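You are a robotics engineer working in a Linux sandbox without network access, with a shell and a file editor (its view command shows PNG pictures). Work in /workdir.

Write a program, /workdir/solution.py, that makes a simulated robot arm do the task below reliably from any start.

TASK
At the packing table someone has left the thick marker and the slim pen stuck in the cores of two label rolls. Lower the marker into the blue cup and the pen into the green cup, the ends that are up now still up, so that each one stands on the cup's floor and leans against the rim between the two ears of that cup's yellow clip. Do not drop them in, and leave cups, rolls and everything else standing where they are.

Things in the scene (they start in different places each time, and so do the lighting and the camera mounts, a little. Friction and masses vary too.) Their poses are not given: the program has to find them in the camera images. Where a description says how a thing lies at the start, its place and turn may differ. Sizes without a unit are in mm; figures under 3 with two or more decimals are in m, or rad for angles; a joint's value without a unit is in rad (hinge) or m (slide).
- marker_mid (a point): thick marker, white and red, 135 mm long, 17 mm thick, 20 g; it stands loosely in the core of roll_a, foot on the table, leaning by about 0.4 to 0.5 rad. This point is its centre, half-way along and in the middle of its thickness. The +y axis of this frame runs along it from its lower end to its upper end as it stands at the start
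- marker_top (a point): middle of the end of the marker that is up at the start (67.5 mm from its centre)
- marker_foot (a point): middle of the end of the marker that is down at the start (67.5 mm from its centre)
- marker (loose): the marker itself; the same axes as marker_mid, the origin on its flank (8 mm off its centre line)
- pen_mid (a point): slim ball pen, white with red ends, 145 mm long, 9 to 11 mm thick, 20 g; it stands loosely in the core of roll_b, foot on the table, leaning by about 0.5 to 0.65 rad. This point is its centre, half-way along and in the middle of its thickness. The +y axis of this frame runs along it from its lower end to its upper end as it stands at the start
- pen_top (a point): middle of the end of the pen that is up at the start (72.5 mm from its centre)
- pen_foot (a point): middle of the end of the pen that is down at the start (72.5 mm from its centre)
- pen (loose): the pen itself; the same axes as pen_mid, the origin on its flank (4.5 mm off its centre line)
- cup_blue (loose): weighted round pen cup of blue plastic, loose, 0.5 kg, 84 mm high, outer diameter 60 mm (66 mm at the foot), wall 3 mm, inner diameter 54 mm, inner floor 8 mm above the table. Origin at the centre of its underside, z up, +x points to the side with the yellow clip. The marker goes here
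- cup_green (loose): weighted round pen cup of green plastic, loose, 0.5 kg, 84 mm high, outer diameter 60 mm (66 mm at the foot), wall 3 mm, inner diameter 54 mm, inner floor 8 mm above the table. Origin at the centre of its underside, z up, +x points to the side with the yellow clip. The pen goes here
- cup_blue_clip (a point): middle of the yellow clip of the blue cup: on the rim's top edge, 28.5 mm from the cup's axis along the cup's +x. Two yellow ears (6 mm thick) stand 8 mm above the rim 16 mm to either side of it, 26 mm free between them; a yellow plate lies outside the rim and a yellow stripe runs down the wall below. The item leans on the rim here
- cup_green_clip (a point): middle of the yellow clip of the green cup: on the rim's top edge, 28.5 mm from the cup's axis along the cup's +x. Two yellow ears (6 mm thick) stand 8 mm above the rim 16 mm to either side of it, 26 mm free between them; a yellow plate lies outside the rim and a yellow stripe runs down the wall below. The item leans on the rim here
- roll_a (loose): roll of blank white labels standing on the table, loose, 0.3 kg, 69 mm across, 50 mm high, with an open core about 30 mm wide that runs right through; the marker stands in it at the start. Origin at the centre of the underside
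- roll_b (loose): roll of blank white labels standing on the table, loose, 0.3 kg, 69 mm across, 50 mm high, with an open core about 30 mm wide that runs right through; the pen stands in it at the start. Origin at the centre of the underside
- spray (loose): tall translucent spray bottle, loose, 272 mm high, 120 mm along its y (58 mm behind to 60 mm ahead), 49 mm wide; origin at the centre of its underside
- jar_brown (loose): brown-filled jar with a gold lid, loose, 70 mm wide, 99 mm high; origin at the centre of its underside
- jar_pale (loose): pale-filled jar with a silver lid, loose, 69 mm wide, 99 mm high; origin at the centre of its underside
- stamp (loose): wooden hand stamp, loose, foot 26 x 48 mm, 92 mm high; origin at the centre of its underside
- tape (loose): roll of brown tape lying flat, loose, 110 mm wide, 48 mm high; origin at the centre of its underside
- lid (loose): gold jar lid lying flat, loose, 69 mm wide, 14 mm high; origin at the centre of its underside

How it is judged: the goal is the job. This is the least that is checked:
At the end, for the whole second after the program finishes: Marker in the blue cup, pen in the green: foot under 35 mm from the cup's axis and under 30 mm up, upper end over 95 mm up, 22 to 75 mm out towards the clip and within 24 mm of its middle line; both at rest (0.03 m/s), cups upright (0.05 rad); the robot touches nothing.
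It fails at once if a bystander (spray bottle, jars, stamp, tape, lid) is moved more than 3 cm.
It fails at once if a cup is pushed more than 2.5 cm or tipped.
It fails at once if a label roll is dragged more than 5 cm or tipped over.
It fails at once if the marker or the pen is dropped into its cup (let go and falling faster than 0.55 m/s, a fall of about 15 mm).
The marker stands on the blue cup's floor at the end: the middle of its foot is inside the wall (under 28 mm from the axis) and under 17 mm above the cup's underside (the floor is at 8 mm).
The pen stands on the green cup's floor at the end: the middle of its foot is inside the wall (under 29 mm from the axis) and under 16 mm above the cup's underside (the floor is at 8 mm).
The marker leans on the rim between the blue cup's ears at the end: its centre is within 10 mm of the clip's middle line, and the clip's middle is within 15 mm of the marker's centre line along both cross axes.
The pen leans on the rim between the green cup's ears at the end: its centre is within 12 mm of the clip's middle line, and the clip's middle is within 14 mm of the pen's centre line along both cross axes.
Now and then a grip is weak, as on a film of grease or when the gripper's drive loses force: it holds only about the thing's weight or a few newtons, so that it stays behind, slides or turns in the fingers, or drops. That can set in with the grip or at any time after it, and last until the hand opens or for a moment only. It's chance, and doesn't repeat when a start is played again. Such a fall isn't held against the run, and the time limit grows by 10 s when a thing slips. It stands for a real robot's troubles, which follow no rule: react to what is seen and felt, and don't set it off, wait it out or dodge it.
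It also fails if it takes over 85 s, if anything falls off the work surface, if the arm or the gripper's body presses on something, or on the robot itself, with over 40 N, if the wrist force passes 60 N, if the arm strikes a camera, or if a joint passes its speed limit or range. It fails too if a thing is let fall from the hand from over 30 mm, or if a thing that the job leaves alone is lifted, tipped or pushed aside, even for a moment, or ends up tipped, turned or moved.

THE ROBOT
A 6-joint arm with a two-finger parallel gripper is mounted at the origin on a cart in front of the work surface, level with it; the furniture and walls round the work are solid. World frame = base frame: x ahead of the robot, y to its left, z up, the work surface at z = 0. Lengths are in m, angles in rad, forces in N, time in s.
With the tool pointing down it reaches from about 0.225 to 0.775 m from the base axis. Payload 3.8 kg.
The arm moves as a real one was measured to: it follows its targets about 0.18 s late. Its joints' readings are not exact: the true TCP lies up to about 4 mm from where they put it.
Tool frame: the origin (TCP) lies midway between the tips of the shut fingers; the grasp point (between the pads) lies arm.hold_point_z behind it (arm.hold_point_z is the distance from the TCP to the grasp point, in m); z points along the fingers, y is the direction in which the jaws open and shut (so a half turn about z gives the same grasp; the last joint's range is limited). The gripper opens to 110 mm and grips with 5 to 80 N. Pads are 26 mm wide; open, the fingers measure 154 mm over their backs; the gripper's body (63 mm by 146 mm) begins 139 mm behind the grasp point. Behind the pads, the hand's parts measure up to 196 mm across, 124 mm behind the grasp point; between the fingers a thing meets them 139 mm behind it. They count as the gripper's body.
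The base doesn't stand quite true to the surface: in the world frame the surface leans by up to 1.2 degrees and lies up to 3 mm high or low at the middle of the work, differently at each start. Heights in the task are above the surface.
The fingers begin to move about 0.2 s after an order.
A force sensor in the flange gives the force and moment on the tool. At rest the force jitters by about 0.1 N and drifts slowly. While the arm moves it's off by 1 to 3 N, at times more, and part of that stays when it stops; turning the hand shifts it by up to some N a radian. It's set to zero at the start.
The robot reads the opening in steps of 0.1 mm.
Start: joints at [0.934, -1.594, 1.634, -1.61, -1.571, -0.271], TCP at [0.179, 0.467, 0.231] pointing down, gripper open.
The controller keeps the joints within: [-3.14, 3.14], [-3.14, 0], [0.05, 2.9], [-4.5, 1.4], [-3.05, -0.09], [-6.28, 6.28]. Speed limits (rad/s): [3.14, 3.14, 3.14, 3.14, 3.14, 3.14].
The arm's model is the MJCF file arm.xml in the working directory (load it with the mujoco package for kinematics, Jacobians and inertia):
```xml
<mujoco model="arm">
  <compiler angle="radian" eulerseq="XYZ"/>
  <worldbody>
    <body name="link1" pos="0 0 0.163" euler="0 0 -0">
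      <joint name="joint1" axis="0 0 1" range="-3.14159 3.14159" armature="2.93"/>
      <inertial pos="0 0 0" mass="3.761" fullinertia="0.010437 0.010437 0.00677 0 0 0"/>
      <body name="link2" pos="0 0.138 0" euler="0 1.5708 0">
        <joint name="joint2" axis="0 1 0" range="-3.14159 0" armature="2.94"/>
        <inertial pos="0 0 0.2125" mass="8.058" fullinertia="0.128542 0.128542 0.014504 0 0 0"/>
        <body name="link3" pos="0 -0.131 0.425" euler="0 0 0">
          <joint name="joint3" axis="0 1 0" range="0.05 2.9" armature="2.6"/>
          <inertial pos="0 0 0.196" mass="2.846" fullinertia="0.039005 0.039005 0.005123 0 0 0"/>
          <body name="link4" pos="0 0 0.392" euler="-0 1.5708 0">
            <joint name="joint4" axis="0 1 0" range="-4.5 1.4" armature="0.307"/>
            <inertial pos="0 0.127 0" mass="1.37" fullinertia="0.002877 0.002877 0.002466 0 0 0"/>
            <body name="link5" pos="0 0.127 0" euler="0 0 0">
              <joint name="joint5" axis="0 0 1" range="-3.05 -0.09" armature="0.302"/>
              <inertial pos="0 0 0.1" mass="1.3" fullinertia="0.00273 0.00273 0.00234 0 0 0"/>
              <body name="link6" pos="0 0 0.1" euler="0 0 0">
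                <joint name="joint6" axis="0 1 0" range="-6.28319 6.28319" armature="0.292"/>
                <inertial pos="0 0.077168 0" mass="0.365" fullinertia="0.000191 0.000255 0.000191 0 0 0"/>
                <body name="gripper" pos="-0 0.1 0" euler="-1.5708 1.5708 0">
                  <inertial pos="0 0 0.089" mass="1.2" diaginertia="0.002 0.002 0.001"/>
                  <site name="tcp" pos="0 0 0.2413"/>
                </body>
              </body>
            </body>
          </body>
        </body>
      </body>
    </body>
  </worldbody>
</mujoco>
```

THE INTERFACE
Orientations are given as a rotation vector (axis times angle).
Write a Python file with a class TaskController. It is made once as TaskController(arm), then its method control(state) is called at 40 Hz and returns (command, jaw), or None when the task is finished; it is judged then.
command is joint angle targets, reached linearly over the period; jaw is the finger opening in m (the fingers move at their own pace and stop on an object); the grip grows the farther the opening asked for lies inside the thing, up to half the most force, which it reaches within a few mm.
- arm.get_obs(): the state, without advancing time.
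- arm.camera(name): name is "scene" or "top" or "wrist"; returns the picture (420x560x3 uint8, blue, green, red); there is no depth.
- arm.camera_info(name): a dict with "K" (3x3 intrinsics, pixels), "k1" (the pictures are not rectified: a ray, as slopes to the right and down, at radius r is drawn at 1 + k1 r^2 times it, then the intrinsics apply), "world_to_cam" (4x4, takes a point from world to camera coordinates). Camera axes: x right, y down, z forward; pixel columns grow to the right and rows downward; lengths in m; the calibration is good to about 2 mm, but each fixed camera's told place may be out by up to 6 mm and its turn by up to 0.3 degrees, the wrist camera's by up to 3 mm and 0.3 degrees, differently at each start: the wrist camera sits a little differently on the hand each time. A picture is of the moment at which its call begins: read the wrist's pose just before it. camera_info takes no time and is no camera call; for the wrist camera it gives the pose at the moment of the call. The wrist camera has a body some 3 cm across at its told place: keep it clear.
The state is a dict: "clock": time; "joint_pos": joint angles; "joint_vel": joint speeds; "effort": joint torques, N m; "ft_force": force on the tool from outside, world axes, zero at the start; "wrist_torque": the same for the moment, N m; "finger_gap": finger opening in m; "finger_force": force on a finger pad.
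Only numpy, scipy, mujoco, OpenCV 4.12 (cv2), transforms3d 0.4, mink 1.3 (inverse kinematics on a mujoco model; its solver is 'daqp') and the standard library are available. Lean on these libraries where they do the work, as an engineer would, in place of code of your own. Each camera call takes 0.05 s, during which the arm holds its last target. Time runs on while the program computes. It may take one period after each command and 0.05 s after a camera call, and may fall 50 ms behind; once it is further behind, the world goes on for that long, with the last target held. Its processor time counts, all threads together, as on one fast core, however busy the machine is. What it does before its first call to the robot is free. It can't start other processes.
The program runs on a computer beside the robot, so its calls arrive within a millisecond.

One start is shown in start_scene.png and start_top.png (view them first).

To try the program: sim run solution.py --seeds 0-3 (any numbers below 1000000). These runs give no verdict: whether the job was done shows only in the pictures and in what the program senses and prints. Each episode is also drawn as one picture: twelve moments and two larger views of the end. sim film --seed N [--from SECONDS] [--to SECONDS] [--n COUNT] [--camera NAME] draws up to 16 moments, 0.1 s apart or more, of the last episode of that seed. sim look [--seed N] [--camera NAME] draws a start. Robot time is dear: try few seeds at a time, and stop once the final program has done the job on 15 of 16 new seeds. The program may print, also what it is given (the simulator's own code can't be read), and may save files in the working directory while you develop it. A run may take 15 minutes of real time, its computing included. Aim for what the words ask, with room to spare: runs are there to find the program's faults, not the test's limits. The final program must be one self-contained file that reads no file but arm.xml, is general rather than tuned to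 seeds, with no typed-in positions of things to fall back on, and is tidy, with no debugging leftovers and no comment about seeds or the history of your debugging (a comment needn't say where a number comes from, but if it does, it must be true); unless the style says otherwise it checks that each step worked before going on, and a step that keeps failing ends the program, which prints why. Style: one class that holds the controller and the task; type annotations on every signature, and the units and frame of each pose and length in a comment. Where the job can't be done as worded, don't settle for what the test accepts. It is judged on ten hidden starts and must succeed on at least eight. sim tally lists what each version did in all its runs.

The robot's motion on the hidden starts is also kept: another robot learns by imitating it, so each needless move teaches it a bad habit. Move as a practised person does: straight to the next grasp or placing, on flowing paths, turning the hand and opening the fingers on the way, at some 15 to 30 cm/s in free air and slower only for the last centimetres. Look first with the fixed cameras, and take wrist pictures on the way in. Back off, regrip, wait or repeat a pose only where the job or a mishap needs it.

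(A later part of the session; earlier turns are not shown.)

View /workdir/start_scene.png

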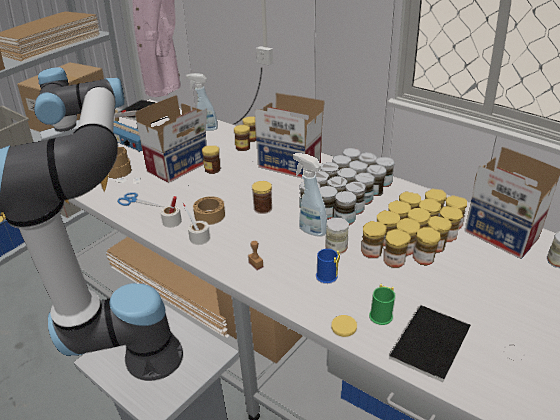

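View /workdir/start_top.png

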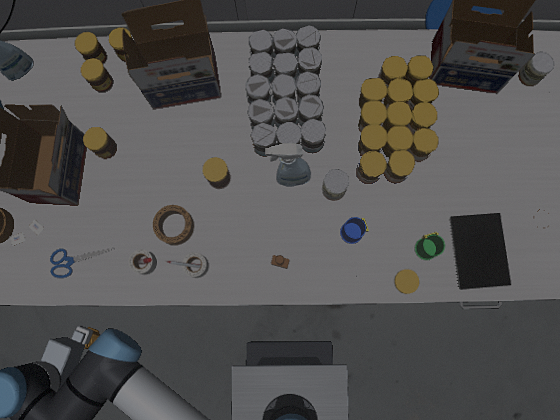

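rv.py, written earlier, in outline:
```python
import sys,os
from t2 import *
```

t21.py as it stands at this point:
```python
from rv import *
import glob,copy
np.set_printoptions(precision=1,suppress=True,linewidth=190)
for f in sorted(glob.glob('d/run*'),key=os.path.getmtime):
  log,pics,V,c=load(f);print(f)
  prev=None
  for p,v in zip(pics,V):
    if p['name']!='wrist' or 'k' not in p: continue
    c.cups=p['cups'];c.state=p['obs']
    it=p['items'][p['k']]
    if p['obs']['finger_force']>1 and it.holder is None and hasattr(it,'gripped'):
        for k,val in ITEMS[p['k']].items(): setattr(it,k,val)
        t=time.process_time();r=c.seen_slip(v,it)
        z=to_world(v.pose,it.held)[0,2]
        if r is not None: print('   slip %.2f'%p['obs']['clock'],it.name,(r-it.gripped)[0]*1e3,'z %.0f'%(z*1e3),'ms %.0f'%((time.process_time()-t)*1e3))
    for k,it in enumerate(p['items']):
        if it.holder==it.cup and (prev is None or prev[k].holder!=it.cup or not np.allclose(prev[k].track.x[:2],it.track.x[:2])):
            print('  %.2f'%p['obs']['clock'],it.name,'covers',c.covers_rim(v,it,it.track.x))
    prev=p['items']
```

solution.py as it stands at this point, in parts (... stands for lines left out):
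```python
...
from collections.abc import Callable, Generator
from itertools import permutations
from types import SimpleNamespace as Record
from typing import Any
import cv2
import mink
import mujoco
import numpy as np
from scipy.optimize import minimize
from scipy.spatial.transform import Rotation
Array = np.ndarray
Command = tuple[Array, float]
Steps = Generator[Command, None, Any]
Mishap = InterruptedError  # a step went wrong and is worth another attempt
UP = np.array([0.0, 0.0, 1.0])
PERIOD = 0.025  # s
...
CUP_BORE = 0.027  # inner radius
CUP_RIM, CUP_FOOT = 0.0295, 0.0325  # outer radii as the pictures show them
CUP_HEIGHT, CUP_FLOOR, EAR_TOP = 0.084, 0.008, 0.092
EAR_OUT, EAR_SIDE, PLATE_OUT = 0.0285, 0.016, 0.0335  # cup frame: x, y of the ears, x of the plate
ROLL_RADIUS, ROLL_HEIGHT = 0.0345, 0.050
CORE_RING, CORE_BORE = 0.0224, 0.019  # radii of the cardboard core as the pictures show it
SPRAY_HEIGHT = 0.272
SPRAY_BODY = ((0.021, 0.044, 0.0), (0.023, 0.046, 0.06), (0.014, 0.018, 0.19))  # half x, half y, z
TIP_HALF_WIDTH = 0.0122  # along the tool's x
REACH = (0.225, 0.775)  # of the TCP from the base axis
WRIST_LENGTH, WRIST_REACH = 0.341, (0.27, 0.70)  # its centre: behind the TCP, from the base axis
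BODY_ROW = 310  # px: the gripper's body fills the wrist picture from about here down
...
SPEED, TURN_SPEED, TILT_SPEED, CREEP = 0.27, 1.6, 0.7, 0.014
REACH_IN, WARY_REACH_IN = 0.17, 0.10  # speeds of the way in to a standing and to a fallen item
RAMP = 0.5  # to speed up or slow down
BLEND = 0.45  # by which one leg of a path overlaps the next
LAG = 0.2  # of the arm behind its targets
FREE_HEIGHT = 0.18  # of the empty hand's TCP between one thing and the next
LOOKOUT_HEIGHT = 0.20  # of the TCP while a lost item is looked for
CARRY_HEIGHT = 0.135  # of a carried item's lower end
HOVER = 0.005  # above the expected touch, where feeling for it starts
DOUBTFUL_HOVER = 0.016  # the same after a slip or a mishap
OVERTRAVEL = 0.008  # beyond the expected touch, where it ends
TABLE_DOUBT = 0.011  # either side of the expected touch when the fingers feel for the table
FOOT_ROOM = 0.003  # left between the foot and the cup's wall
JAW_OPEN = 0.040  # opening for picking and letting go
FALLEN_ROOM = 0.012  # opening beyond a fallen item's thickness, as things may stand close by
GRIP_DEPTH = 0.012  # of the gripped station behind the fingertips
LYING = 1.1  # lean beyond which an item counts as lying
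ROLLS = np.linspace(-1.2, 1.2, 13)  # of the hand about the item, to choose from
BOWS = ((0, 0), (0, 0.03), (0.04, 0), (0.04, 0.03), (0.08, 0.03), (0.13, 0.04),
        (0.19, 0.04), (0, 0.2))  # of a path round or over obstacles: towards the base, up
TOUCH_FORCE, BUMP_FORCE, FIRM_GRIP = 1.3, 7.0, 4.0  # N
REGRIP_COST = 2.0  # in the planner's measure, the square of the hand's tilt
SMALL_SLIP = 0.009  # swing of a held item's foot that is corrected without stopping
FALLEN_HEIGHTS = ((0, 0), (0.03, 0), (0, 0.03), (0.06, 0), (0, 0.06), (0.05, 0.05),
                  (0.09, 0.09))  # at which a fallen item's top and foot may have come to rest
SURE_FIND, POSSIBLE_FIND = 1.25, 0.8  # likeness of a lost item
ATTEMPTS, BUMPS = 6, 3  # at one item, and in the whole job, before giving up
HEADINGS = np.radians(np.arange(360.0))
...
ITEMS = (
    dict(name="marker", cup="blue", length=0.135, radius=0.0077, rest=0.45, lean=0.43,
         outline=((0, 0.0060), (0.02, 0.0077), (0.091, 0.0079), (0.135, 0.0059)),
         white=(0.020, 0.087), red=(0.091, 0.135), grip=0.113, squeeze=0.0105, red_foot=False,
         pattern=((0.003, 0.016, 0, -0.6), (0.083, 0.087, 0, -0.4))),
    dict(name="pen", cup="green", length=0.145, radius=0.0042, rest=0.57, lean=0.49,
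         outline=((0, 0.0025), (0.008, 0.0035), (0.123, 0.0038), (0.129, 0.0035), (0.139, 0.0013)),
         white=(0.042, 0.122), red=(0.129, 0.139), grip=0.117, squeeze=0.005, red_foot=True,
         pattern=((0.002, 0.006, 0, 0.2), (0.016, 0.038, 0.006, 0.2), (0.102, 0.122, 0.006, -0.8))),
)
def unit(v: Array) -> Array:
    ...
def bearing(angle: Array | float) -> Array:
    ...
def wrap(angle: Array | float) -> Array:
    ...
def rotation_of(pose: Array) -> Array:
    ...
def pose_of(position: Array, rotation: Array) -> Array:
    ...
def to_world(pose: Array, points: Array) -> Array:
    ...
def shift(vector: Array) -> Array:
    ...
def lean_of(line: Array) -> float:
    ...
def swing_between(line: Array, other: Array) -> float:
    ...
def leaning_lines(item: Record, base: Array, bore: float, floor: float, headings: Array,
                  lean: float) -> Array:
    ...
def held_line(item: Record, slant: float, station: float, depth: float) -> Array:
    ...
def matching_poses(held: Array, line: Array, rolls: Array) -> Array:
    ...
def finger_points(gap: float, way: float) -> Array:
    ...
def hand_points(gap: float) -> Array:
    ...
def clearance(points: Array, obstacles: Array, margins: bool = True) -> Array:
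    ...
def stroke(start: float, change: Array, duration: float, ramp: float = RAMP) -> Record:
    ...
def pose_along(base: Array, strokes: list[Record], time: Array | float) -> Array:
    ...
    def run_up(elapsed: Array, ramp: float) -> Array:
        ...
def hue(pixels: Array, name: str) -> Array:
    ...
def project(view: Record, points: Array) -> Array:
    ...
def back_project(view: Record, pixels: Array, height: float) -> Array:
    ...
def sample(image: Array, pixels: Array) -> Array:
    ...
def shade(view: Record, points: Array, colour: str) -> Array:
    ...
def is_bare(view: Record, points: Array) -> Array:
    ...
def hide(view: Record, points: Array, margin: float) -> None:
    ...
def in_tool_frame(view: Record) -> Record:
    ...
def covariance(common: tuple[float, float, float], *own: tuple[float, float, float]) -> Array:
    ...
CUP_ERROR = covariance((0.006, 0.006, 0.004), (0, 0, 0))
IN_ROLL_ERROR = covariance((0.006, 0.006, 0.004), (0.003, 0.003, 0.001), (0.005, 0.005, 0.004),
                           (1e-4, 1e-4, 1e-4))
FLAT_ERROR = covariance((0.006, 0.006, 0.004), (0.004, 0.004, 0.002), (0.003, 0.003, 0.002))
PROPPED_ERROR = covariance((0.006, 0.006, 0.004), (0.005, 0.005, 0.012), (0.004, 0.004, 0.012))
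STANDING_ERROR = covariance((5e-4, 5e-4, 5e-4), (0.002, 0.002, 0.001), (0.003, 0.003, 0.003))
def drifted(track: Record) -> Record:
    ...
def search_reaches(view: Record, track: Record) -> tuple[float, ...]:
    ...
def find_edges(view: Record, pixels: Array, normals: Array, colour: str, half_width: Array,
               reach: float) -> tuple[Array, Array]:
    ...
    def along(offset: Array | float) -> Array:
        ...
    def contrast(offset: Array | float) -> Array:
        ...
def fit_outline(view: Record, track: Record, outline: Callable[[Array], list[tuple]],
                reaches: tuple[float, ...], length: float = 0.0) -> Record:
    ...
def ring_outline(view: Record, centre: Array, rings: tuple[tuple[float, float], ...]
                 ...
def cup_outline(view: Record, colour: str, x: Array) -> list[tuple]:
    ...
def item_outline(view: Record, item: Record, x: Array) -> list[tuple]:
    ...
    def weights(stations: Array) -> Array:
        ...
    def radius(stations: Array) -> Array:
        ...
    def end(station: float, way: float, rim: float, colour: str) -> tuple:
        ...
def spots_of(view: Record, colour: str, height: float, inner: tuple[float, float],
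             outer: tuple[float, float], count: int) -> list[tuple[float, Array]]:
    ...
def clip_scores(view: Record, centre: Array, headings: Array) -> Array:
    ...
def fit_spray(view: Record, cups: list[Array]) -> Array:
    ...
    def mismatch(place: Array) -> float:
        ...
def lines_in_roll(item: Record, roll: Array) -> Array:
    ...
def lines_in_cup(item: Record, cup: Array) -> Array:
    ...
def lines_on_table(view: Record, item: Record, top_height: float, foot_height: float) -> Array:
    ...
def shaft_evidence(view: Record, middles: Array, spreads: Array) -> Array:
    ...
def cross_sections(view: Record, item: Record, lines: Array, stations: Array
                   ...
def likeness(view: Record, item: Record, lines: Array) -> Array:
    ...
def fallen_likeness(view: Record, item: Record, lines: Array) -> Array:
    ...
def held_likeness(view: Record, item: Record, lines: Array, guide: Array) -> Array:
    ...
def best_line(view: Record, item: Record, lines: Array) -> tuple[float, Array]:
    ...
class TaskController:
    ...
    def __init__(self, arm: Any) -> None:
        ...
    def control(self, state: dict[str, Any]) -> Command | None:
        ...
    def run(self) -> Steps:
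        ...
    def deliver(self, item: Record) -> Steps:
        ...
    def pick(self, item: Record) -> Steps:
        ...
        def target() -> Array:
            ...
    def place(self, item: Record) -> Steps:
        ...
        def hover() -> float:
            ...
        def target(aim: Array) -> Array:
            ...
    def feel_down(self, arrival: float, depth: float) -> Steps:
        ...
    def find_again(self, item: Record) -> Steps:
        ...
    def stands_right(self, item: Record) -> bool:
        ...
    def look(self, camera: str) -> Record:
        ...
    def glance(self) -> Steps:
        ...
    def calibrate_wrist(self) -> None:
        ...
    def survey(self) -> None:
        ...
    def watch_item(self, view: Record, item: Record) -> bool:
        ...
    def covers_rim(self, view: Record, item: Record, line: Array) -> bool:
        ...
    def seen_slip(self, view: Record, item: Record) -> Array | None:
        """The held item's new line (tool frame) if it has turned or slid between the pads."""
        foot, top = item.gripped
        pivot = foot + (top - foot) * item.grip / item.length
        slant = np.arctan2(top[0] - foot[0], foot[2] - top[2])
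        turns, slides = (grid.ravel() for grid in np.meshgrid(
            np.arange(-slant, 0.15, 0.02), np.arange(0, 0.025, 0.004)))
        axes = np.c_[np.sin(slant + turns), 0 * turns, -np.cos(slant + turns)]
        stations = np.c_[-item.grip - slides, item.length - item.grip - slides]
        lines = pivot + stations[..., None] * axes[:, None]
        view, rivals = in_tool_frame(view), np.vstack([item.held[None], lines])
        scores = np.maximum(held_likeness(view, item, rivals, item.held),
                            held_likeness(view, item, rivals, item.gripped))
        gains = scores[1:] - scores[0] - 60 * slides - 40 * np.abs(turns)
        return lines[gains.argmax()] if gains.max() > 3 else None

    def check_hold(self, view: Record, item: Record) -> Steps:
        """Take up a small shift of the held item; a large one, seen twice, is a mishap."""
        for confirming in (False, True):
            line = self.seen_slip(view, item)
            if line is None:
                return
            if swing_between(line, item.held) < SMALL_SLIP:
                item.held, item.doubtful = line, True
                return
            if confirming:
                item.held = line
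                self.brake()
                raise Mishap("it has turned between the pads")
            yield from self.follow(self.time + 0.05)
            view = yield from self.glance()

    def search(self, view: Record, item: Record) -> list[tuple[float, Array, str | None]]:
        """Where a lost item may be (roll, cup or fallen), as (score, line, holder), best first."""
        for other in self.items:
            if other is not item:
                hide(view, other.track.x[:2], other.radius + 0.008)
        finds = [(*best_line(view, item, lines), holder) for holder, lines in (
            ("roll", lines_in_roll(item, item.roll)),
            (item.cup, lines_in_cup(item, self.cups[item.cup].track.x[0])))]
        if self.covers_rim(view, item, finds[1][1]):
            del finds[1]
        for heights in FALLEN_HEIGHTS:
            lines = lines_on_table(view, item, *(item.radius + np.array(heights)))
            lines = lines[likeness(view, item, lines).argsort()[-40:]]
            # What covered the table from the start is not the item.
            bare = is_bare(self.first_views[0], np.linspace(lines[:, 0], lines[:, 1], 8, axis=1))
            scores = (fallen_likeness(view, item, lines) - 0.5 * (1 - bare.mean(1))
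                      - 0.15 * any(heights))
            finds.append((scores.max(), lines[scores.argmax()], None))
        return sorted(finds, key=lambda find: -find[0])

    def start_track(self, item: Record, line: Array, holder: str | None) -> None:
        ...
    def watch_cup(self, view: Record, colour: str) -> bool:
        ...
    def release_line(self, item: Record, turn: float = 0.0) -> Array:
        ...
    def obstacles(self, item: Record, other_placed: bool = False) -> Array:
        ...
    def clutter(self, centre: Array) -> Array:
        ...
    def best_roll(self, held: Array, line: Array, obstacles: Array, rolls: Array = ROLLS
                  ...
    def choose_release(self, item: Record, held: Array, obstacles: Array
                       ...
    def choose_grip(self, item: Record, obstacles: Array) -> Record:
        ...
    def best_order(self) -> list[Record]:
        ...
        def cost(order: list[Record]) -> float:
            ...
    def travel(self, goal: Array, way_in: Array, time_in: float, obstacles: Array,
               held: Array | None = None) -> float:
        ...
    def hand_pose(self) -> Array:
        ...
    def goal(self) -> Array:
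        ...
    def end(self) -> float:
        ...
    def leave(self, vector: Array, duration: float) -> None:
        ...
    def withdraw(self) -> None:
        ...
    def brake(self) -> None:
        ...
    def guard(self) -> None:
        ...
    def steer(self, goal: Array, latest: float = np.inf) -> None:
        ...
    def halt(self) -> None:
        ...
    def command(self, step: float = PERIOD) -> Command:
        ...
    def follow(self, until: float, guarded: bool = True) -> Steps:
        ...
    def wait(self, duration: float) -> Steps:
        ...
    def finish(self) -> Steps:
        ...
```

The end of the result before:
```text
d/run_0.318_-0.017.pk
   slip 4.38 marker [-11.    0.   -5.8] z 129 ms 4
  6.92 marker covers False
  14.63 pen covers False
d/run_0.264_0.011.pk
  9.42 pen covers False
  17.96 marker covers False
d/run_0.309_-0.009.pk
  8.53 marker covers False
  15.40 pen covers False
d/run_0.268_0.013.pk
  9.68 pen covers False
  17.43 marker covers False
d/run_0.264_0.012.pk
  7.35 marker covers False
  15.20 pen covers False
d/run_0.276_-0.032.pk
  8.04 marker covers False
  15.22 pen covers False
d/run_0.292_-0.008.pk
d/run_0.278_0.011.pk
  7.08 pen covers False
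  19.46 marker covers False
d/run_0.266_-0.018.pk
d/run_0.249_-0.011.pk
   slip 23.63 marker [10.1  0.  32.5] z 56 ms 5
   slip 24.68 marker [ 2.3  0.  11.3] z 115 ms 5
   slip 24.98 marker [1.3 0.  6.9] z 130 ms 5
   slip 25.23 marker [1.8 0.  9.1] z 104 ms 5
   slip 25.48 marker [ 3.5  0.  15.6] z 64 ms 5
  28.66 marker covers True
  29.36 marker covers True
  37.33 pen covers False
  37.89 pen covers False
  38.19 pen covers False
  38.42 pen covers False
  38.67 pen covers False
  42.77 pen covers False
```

```bash
cd /workdir && sed 's/return lines\[gains.argmax()\] if gains.max() > 3 else None/return gains.max(), lines[gains.argmax()]/' solution.py > s_g.py && cat > t22.py <<'EOF'
from rv import *
import glob,s_g
np.set_printoptions(precision=1,suppress=True,linewidth=190)
for f in sorted(glob.glob('d/run*'),key=os.path.getmtime):
  log,pics,V,c=load(f);print(f)
  for p,v in zip(pics,V):
    if p['name']!='wrist' or 'k' not in p: continue
    it=p['items'][p['k']]
    if p['obs']['finger_force']>1 and it.holder is None and hasattr(it,'gripped'):
        h=it.gripped;z=to_world(v.pose,h)[0,2]
        if z<.092: continue
        ax=unit(h[1]-h[0]);piv=h[0]+ax*it.grip;o=[]
        for a,sl in((0,0),(.1,0),(.25,0),(0,.012)):
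            it.gripped=it.held=piv+Rotation.from_rotvec([0,-a,0]).apply(h-piv+ax*sl)
            g,r=s_g.TaskController.seen_slip(c,v,it);o.append('%5.1f (%4.1f)'%(g,swing_between(r,h)*1e3))
        it.gripped=it.held=h
        print('  %5.2f'%p['obs']['clock'],it.name[0],*o)
EOF
python t22.py; python rv.py d/run_0.318_-0.017.pk 3.5 5.3 >/dev/null
```

View /workdir/pics/A.png

```text
d/run_0.318_-0.017.pk
   4.38 m   5.9 (12.4)   0.4 (12.4)   9.0 (12.4)  14.2 ( 8.7)
   4.50 m  -1.0 ( 1.1)   5.4 ( 1.1)  16.2 ( 1.1)   7.6 ( 1.2)
   4.72 m   1.4 ( 3.4)   8.3 ( 5.7)  18.9 ( 8.2)   0.5 ( 6.5)
   5.03 m   0.6 ( 1.1)   5.3 ( 1.1)  15.8 ( 1.1)   9.9 ( 1.2)
   5.28 m   0.6 ( 1.1)   5.5 ( 1.1)  15.4 ( 1.1)   3.0 ( 3.8)
  11.93 p   2.5 ( 1.2)   3.3 ( 3.5)  13.6 ( 3.5)   8.2 ( 1.4)
  12.28 p   2.5 ( 1.2)   4.0 ( 3.5)  13.6 ( 3.5)   8.1 ( 1.4)
  12.57 p   0.6 ( 1.2)   4.4 ( 3.5)  12.0 ( 3.5)   6.4 ( 1.3)
  12.82 p   0.6 ( 1.2)   4.4 ( 3.5)  12.6 ( 3.5)   6.4 ( 1.3)
d/run_0.264_0.011.pk
   6.39 p   1.4 ( 1.2)   4.5 ( 3.5)  13.9 ( 3.5)   6.5 ( 1.4)
   6.74 p   0.7 ( 1.2)   4.5 ( 3.5)  13.9 ( 3.5)   6.4 ( 1.3)
   7.04 p   0.6 ( 1.2)   5.4 ( 1.2)  12.2 ( 1.2)   6.4 ( 1.3)
   7.29 p   0.6 ( 1.2)   5.4 ( 1.2)  14.1 ( 1.2)   6.4 ( 1.3)
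  14.94 m   1.6 ( 3.4)   8.0 ( 3.4)  20.0 (10.5)   3.4 ( 3.8)
  15.29 m   1.6 ( 3.4)   9.0 ( 5.6)  20.3 (10.5)   1.9 ( 3.8)
  15.59 m  -1.0 ( 1.1)   5.5 ( 1.1)  16.0 ( 1.1)   7.7 ( 1.3)
  15.84 m   1.4 ( 3.4)   8.4 ( 5.6)  18.4 ( 5.6)   2.7 ( 3.8)
d/run_0.309_-0.009.pk
   5.85 m   0.8 ( 3.4)   7.5 ( 3.4)  18.3 (10.5)   3.3 ( 3.8)
   6.20 m  -0.2 ( 1.1)   5.4 ( 1.1)  14.2 ( 1.1)   8.5 ( 1.2)
   6.50 m  -0.0 ( 1.1)   5.4 ( 1.1)  14.2 ( 1.1)   7.9 ( 1.2)
   6.75 m   0.8 ( 3.4)   8.4 ( 8.2)  15.7 ( 3.4)   2.7 ( 3.8)
  12.76 p   0.6 ( 1.2)   5.2 ( 1.2)  14.8 ( 1.2)   6.1 ( 1.3)
  13.11 p   0.6 ( 1.2)   5.5 ( 1.2)  14.8 ( 1.2)   6.1 ( 1.3)
  13.41 p   0.0 ( 1.2)   5.6 ( 1.2)  14.8 ( 1.2)   5.7 ( 1.3)
  13.66 p   0.0 ( 1.2)   5.6 ( 1.2)  13.2 ( 1.2)   4.5 ( 1.3)
d/run_0.268_0.013.pk
   7.06 p   2.5 ( 1.2)   3.7 ( 3.5)  13.3 ( 3.5)   8.1 ( 1.3)
   7.41 p   2.5 ( 1.2)   3.1 ( 5.9)   6.8 ( 3.5)   8.2 ( 1.3)
   7.71 p   2.5 ( 1.2)   3.5 ( 3.5)  13.4 ( 3.5)   8.2 ( 1.3)
   7.96 p   0.6 ( 1.2)   4.3 ( 3.5)  11.4 ( 3.5)   6.4 ( 1.3)
  14.83 m   0.5 ( 1.1)   7.3 ( 3.4)  17.5 ( 8.2)   4.3 ( 1.3)
  15.18 m   0.0 ( 1.1)   6.4 ( 1.1)  17.1 ( 8.2)   3.9 ( 1.3)
  15.48 m   1.9 ( 3.4)   4.1 ( 3.4)  14.7 ( 1.1)  10.2 ( 3.7)
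  15.73 m   0.2 ( 1.1)   6.9 ( 3.4)  16.1 ( 3.4)   3.1 ( 1.3)
d/run_0.264_0.012.pk
   4.92 m   1.7 ( 3.4)   8.5 ( 5.7)  20.3 ( 7.9)   2.1 ( 3.8)
   5.28 m   1.5 ( 3.4)   7.6 ( 3.4)  20.2 (10.5)   2.3 ( 3.8)
   5.58 m   0.6 ( 1.1)   5.4 ( 1.1)  15.2 ( 1.1)   9.9 ( 1.2)
   5.83 m   0.2 ( 1.1)   7.8 ( 5.7)  19.4 (10.5)   1.3 ( 6.5)
  12.47 p   0.2 ( 1.2)   5.6 ( 1.2)  14.9 ( 1.2)   5.6 ( 1.3)
  12.82 p  -0.2 ( 1.2)   5.6 ( 1.2)  14.9 ( 1.2)   5.1 ( 1.3)
  13.12 p   0.3 ( 1.2)   6.6 ( 1.2)  14.9 ( 1.2)   4.5 ( 1.2)
  13.38 p  -0.8 ( 1.2)   6.3 ( 1.2)  13.4 ( 1.2)   4.5 ( 1.2)
d/run_0.276_-0.032.pk
   5.32 m   0.6 ( 1.1)   8.0 ( 3.4)  19.4 ( 5.7)   3.6 ( 3.8)
   5.67 m   0.6 ( 1.1)   8.2 ( 5.7)  19.1 ( 5.7)   3.8 ( 3.8)
   5.97 m  -0.3 ( 1.1)   6.4 ( 1.1)  16.1 ( 1.1)   7.1 ( 1.3)
   6.22 m   0.6 ( 1.1)   7.6 ( 3.4)  16.5 ( 3.4)   3.4 ( 3.8)
  12.32 p   0.6 ( 1.2)   5.7 ( 1.2)  15.1 ( 1.2)   6.2 ( 1.3)
  12.67 p  -1.2 ( 1.2)   5.8 ( 1.2)  15.6 ( 1.2)   5.8 ( 1.3)
  12.97 p   2.8 ( 1.3)   3.2 ( 5.8)  13.8 ( 3.5)   8.2 ( 1.3)
  13.22 p  -1.2 ( 1.2)   6.7 ( 1.2)  15.6 ( 1.2)   4.5 ( 1.3)
d/run_0.292_-0.008.pk
d/run_0.278_0.011.pk
   5.10 p   0.6 ( 1.2)   5.0 ( 1.2)   6.8 ( 1.2)   6.3 ( 1.3)
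   5.45 p   2.5 ( 1.2)   3.6 ( 3.5)  13.2 ( 3.5)   8.1 ( 1.3)
  14.73 m  -0.9 ( 1.1)   1.0 (14.6)  12.0 (10.5)   7.7 ( 1.2)
  15.03 m  -0.9 ( 1.1)   6.8 ( 3.4)  19.2 ( 5.7)   6.0 ( 1.3)
  15.28 m   1.8 ( 3.4)   7.0 ( 3.4)  17.2 ( 3.4)   1.5 ( 3.8)
  16.68 m   4.8 ( 1.2)   6.3 ( 6.3)  16.2 ( 6.3)   6.9 ( 4.1)
  17.01 m   4.5 ( 1.2)   6.0 ( 1.2)  14.0 ( 1.2)   7.5 ( 4.1)
  17.26 m   5.1 ( 1.2)   5.9 ( 1.2)  18.0 (11.2)   7.6 ( 4.1)
d/run_0.266_-0.018.pk
d/run_0.249_-0.011.pk
   5.51 m   1.5 ( 3.4)   8.5 ( 8.2)  18.0 (10.5)   0.5 ( 6.5)
  22.48 m   1.1 ( 7.0)   1.9 ( 7.0)   4.6 ( 7.0)  14.8 ( 5.2)
  22.83 m   0.6 ( 4.7)   1.8 ( 7.0)   4.6 ( 7.0)  16.6 ( 5.2)
  23.13 m   0.8 (11.5)   2.8 (13.7)   5.9 (13.8)  10.1 (12.7)
  23.38 m   1.1 ( 7.0)   1.9 ( 7.0)   4.6 ( 7.0)  14.8 ( 5.2)
  24.68 m   1.7 (11.5)   2.0 ( 9.3)   4.6 ( 7.0)  10.2 (10.2)
  24.98 m   1.1 ( 7.0)   1.9 ( 7.0)   4.6 ( 7.0)  14.8 ( 5.2)
  25.23 m   1.3 ( 9.3)   2.5 (11.5)   5.5 (11.5)  12.5 ( 7.7)
  33.28 p   0.6 ( 1.2)   3.1 ( 5.8)  12.2 ( 5.8)   7.7 ( 1.4)
  33.63 p   0.6 ( 1.2)   5.2 ( 1.2)  15.0 ( 1.2)   6.3 ( 1.3)
  33.93 p   0.1 ( 1.2)   6.4 ( 1.2)  13.6 ( 1.2)   4.6 ( 1.2)
  34.18 p   0.1 ( 1.2)   5.7 ( 1.2)  13.7 ( 1.2)   4.6 ( 1.2)
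  40.14 p  -0.9 ( 1.2)   5.7 ( 1.2)  15.0 ( 1.2)   6.3 ( 1.3)
  40.49 p   0.3 ( 1.2)   5.6 ( 1.2)  14.5 ( 1.2)   6.3 ( 1.3)
  40.79 p  -0.9 ( 1.2)   5.7 ( 1.2)  14.3 ( 1.2)   6.3 ( 1.3)
  41.04 p   0.2 ( 1.2)   5.6 ( 1.2)  12.6 ( 1.2)   6.3 ( 1.3)
```

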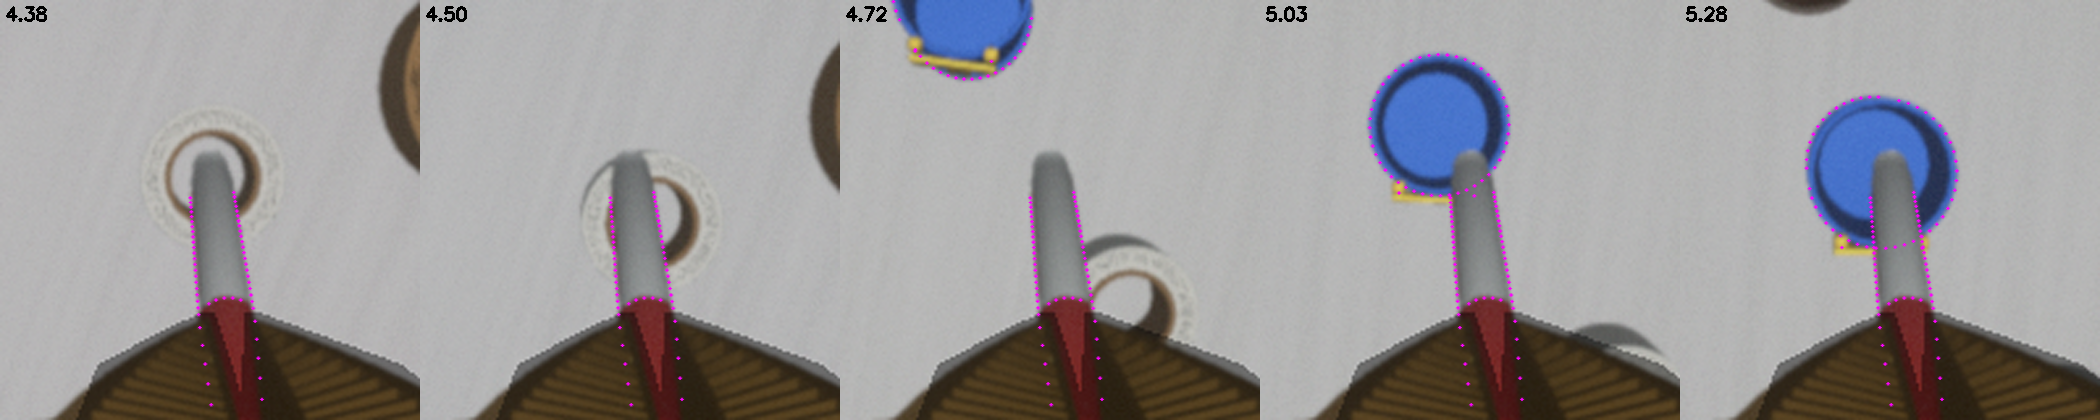

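```bash
cd /workdir && cat > e.py <<'EOF'
exec(open('ed.py').read())
rep("np.arange(-slant, 0.15, 0.02)","np.arange(-slant, 0.04, 0.02)")
rep("gains.max() > 3 else","gains.max() > 3.5 else")
rep("if it has turned or slid between the pads.","if it has sagged or slid between the pads.")
save()
EOF
python e.py; python t21.py | grep slip; awk 'length>100{print FILENAME":"FNR": "length}' solution.py; sim run solution.py --seeds 200-203
```

```text
   slip 4.38 marker [-9.5  0.  17.6] z 129 ms 4
   slip 23.63 marker [10.1  0.  32.5] z 56 ms 4
   slip 24.68 marker [ 2.3  0.  11.3] z 115 ms 4
   slip 24.98 marker [1.3 0.  6.9] z 130 ms 4
   slip 25.23 marker [1.8 0.  9.1] z 104 ms 4
   slip 25.48 marker [ 3.5  0.  15.6] z 64 ms 4
seed 200: ran (16.84 s, 0.27 s of it while the program computed)
  peaks (forces smoothed over 0.04 s; joint_speed as a share of its limit): {'wrist_N': 3.05, 'joint_speed': 0.53}
  printed:
    Done: both items stand in their cups and lean in the clips.
seed 201: ran (19.62 s, 0.29 s of it while the program computed)
  peaks (forces smoothed over 0.04 s; joint_speed as a share of its limit): {'wrist_N': 6.21, 'joint_speed': 0.59}
  printed:
    Done: both items stand in their cups and lean in the clips.
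seed 202: ran (17.41 s, 0.28 s of it while the program computed)
  peaks (forces smoothed over 0.04 s; joint_speed as a share of its limit): {'wrist_N': 3.51, 'joint_speed': 0.53}
  printed:
    Done: both items stand in their cups and lean in the clips.
seed 203: ran (16.84 s, 0.27 s of it while the program computed)
  peaks (forces smoothed over 0.04 s; joint_speed as a share of its limit): {'wrist_N': 4.84, 'joint_speed': 0.6}
  printed:
    Done: both items stand in their cups and lean in the clips.
seed 200 drawn, picture: /workdir/pics/film_41_200.png
seed 201 drawn, picture: /workdir/pics/film_41_201.png
seed 202 drawn, picture: /workdir/pics/film_41_202.png
seed 203 drawn, picture: /workdir/pics/film_41_203.png
4 run
```

```bash
cd /workdir && cat > ends.py <<'EOF'
import sys,cv2,glob,numpy as np,os
rows=[]
for s in sys.argv[1:]:
    f=max(glob.glob('pics/film_*_%s.png'%s),key=os.path.getmtime);im=cv2.imread(f)[675:]
    w=cv2.resize(im[110:290,220:420],None,fx=2.5,fy=2.5,interpolation=cv2.INTER_CUBIC)
    t=cv2.resize(im[140:320,720:1080],None,fx=2.5,fy=2.5,interpolation=cv2.INTER_CUBIC)
    r=np.hstack([w,t]);cv2.putText(r,s,(5,25),0,.9,(0,0,255),2);rows.append(r)
cv2.imwrite('pics/E.png',np.vstack(rows))
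EOF
python ends.py 200 201 202 203
```

View /workdir/pics/E.png

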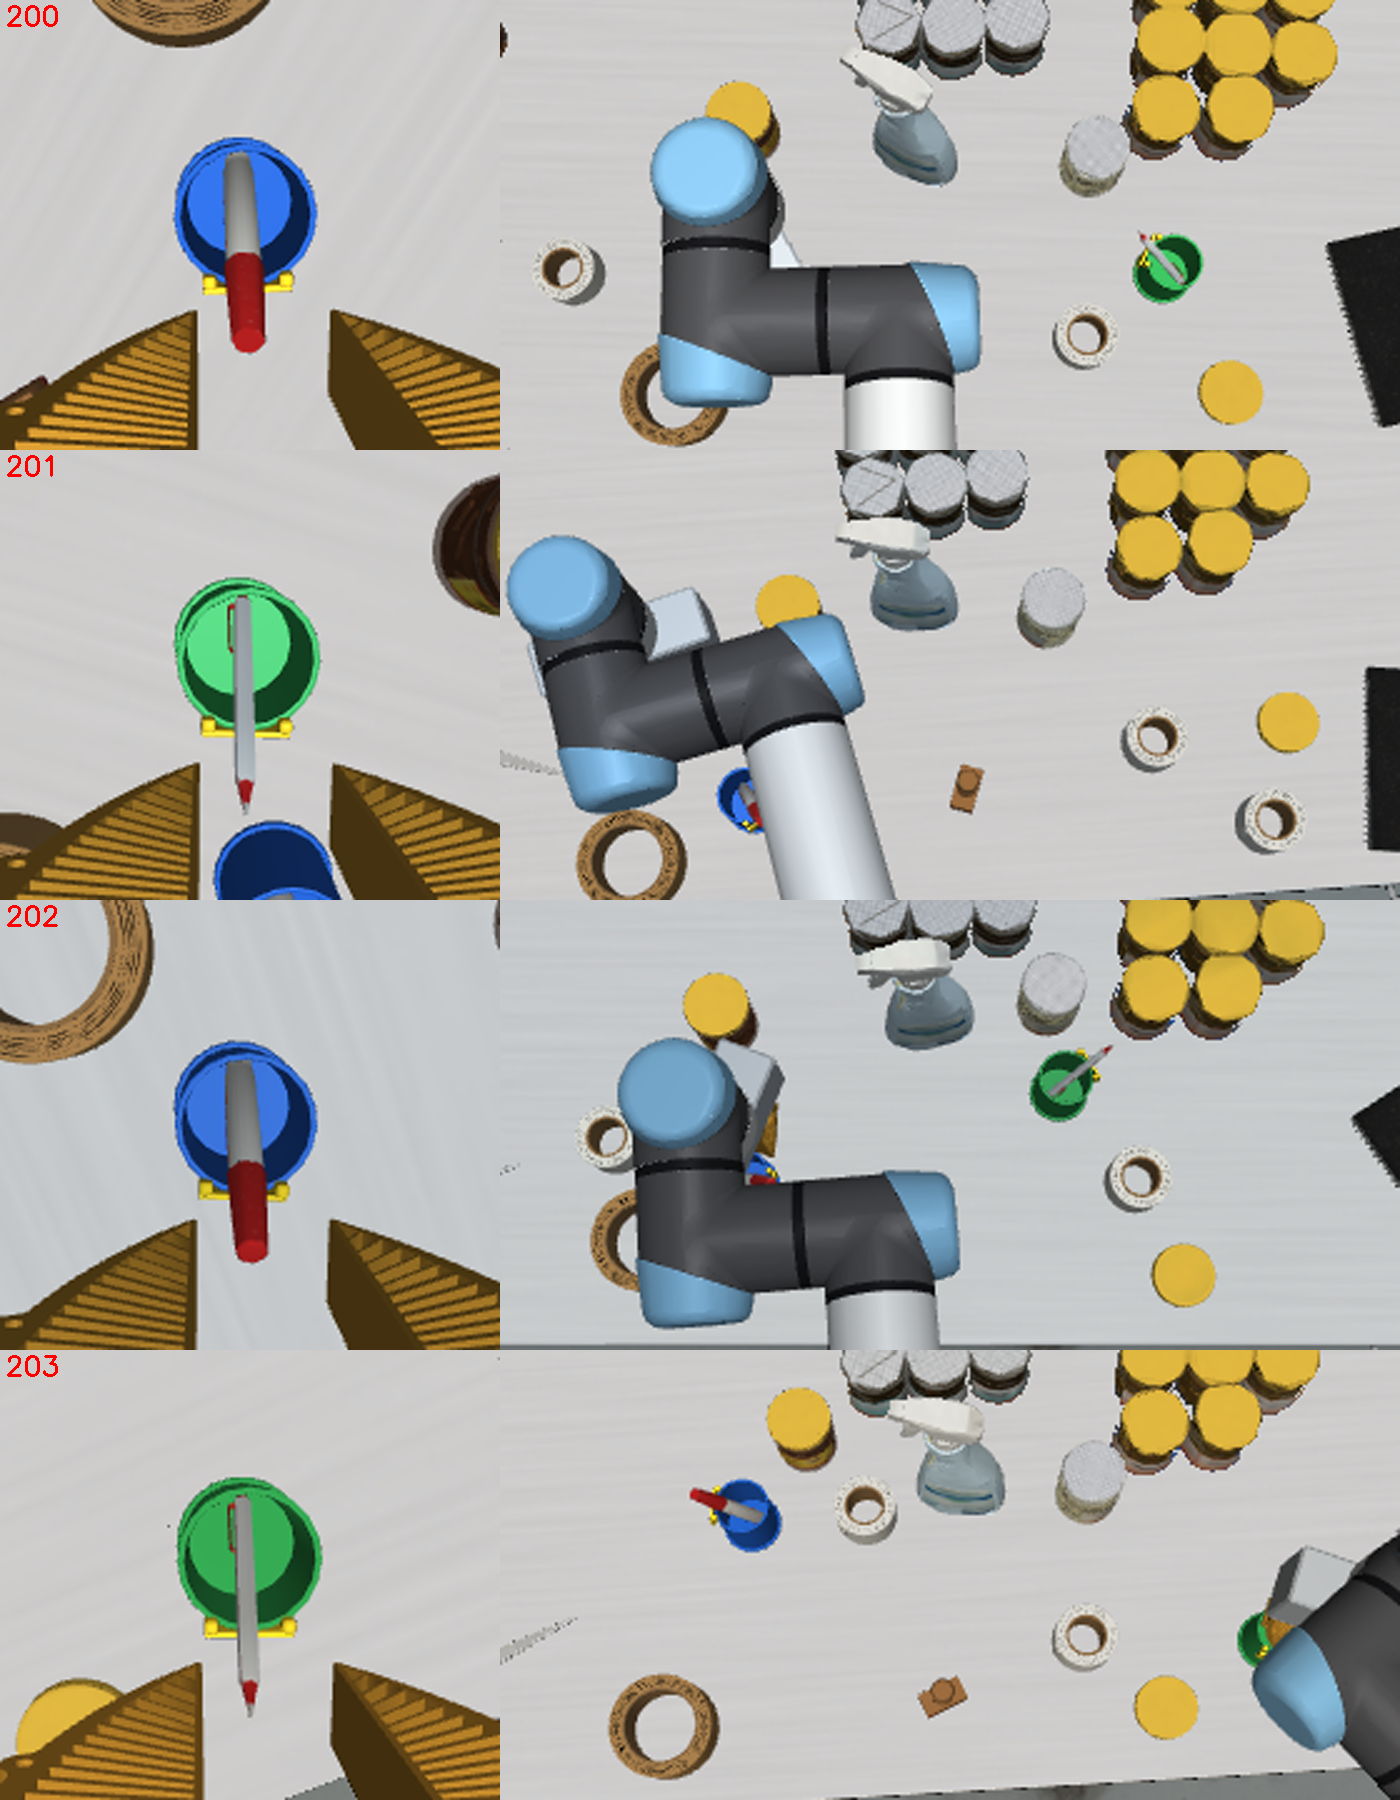

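```bash
cd /workdir && cat > e.py <<'EOF'
exec(open('ed.py').read())
between("    def check_hold(","    def search(",'''    def check_hold(self, view: Record, item: Record) -> Steps:
        """Take up a shift of the held item; a wide swing is a mishap."""
        line = self.seen_slip(view, item)
        if line is not None and np.linalg.norm(line[0] - item.held[0]) > SMALL_SLIP:
            yield from self.follow(self.time + 0.05)  # see it against another background too
            line = self.seen_slip((yield from self.glance()), item)
        if line is None:
            return
        swing = swing_between(line, item.held)
        item.held, item.doubtful = line, True
        if swing > SMALL_SLIP:
            self.brake()
            raise Mishap("it has turned between the pads")

''')
save()
EOF
python e.py; awk 'length>100{print FILENAME":"FNR": "length}' solution.py; sim run solution.py --seeds 300-304 && python ends.py 300 301 302 303 304
```

View /workdir/pics/E.png

```text
seed 300: ran (17.22 s, 0.28 s of it while the program computed)
  peaks (forces smoothed over 0.04 s; joint_speed as a share of its limit): {'wrist_N': 4.15, 'joint_speed': 0.58}
  printed:
    Done: both items stand in their cups and lean in the clips.
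seed 301: ran (21.22 s, 0.29 s of it while the program computed)
  peaks (forces smoothed over 0.04 s; joint_speed as a share of its limit): {'wrist_N': 5.18, 'joint_speed': 0.57}
  printed:
    12.1 s, marker: it slipped out of the hand
    Done: both items stand in their cups and lean in the clips.
seed 302: ran (17.21 s, 0.28 s of it while the program computed)
  peaks (forces smoothed over 0.04 s; joint_speed as a share of its limit): {'wrist_N': 5.83, 'joint_speed': 0.51}
  printed:
    Done: both items stand in their cups and lean in the clips.
seed 303: ran (16.37 s, 0.29 s of it while the program computed)
  peaks (forces smoothed over 0.04 s; joint_speed as a share of its limit): {'wrist_N': 5.35, 'joint_speed': 0.61}
  printed:
    Done: both items stand in their cups and lean in the clips.
seed 304: ran (18.79 s, 0.22 s of it while the program computed)
  peaks (forces smoothed over 0.04 s; joint_speed as a share of its limit): {'wrist_N': 5.42, 'joint_speed': 0.51}
  printed:
    Done: both items stand in their cups and lean in the clips.
seed 300 drawn, picture: /workdir/pics/film_46_300.png
seed 301 drawn, picture: /workdir/pics/film_46_301.png
seed 302 drawn, picture: /workdir/pics/film_46_302.png
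seed 303 drawn, picture: /workdir/pics/film_46_303.png
seed 304 drawn, picture: /workdir/pics/film_46_304.png
5 run
```

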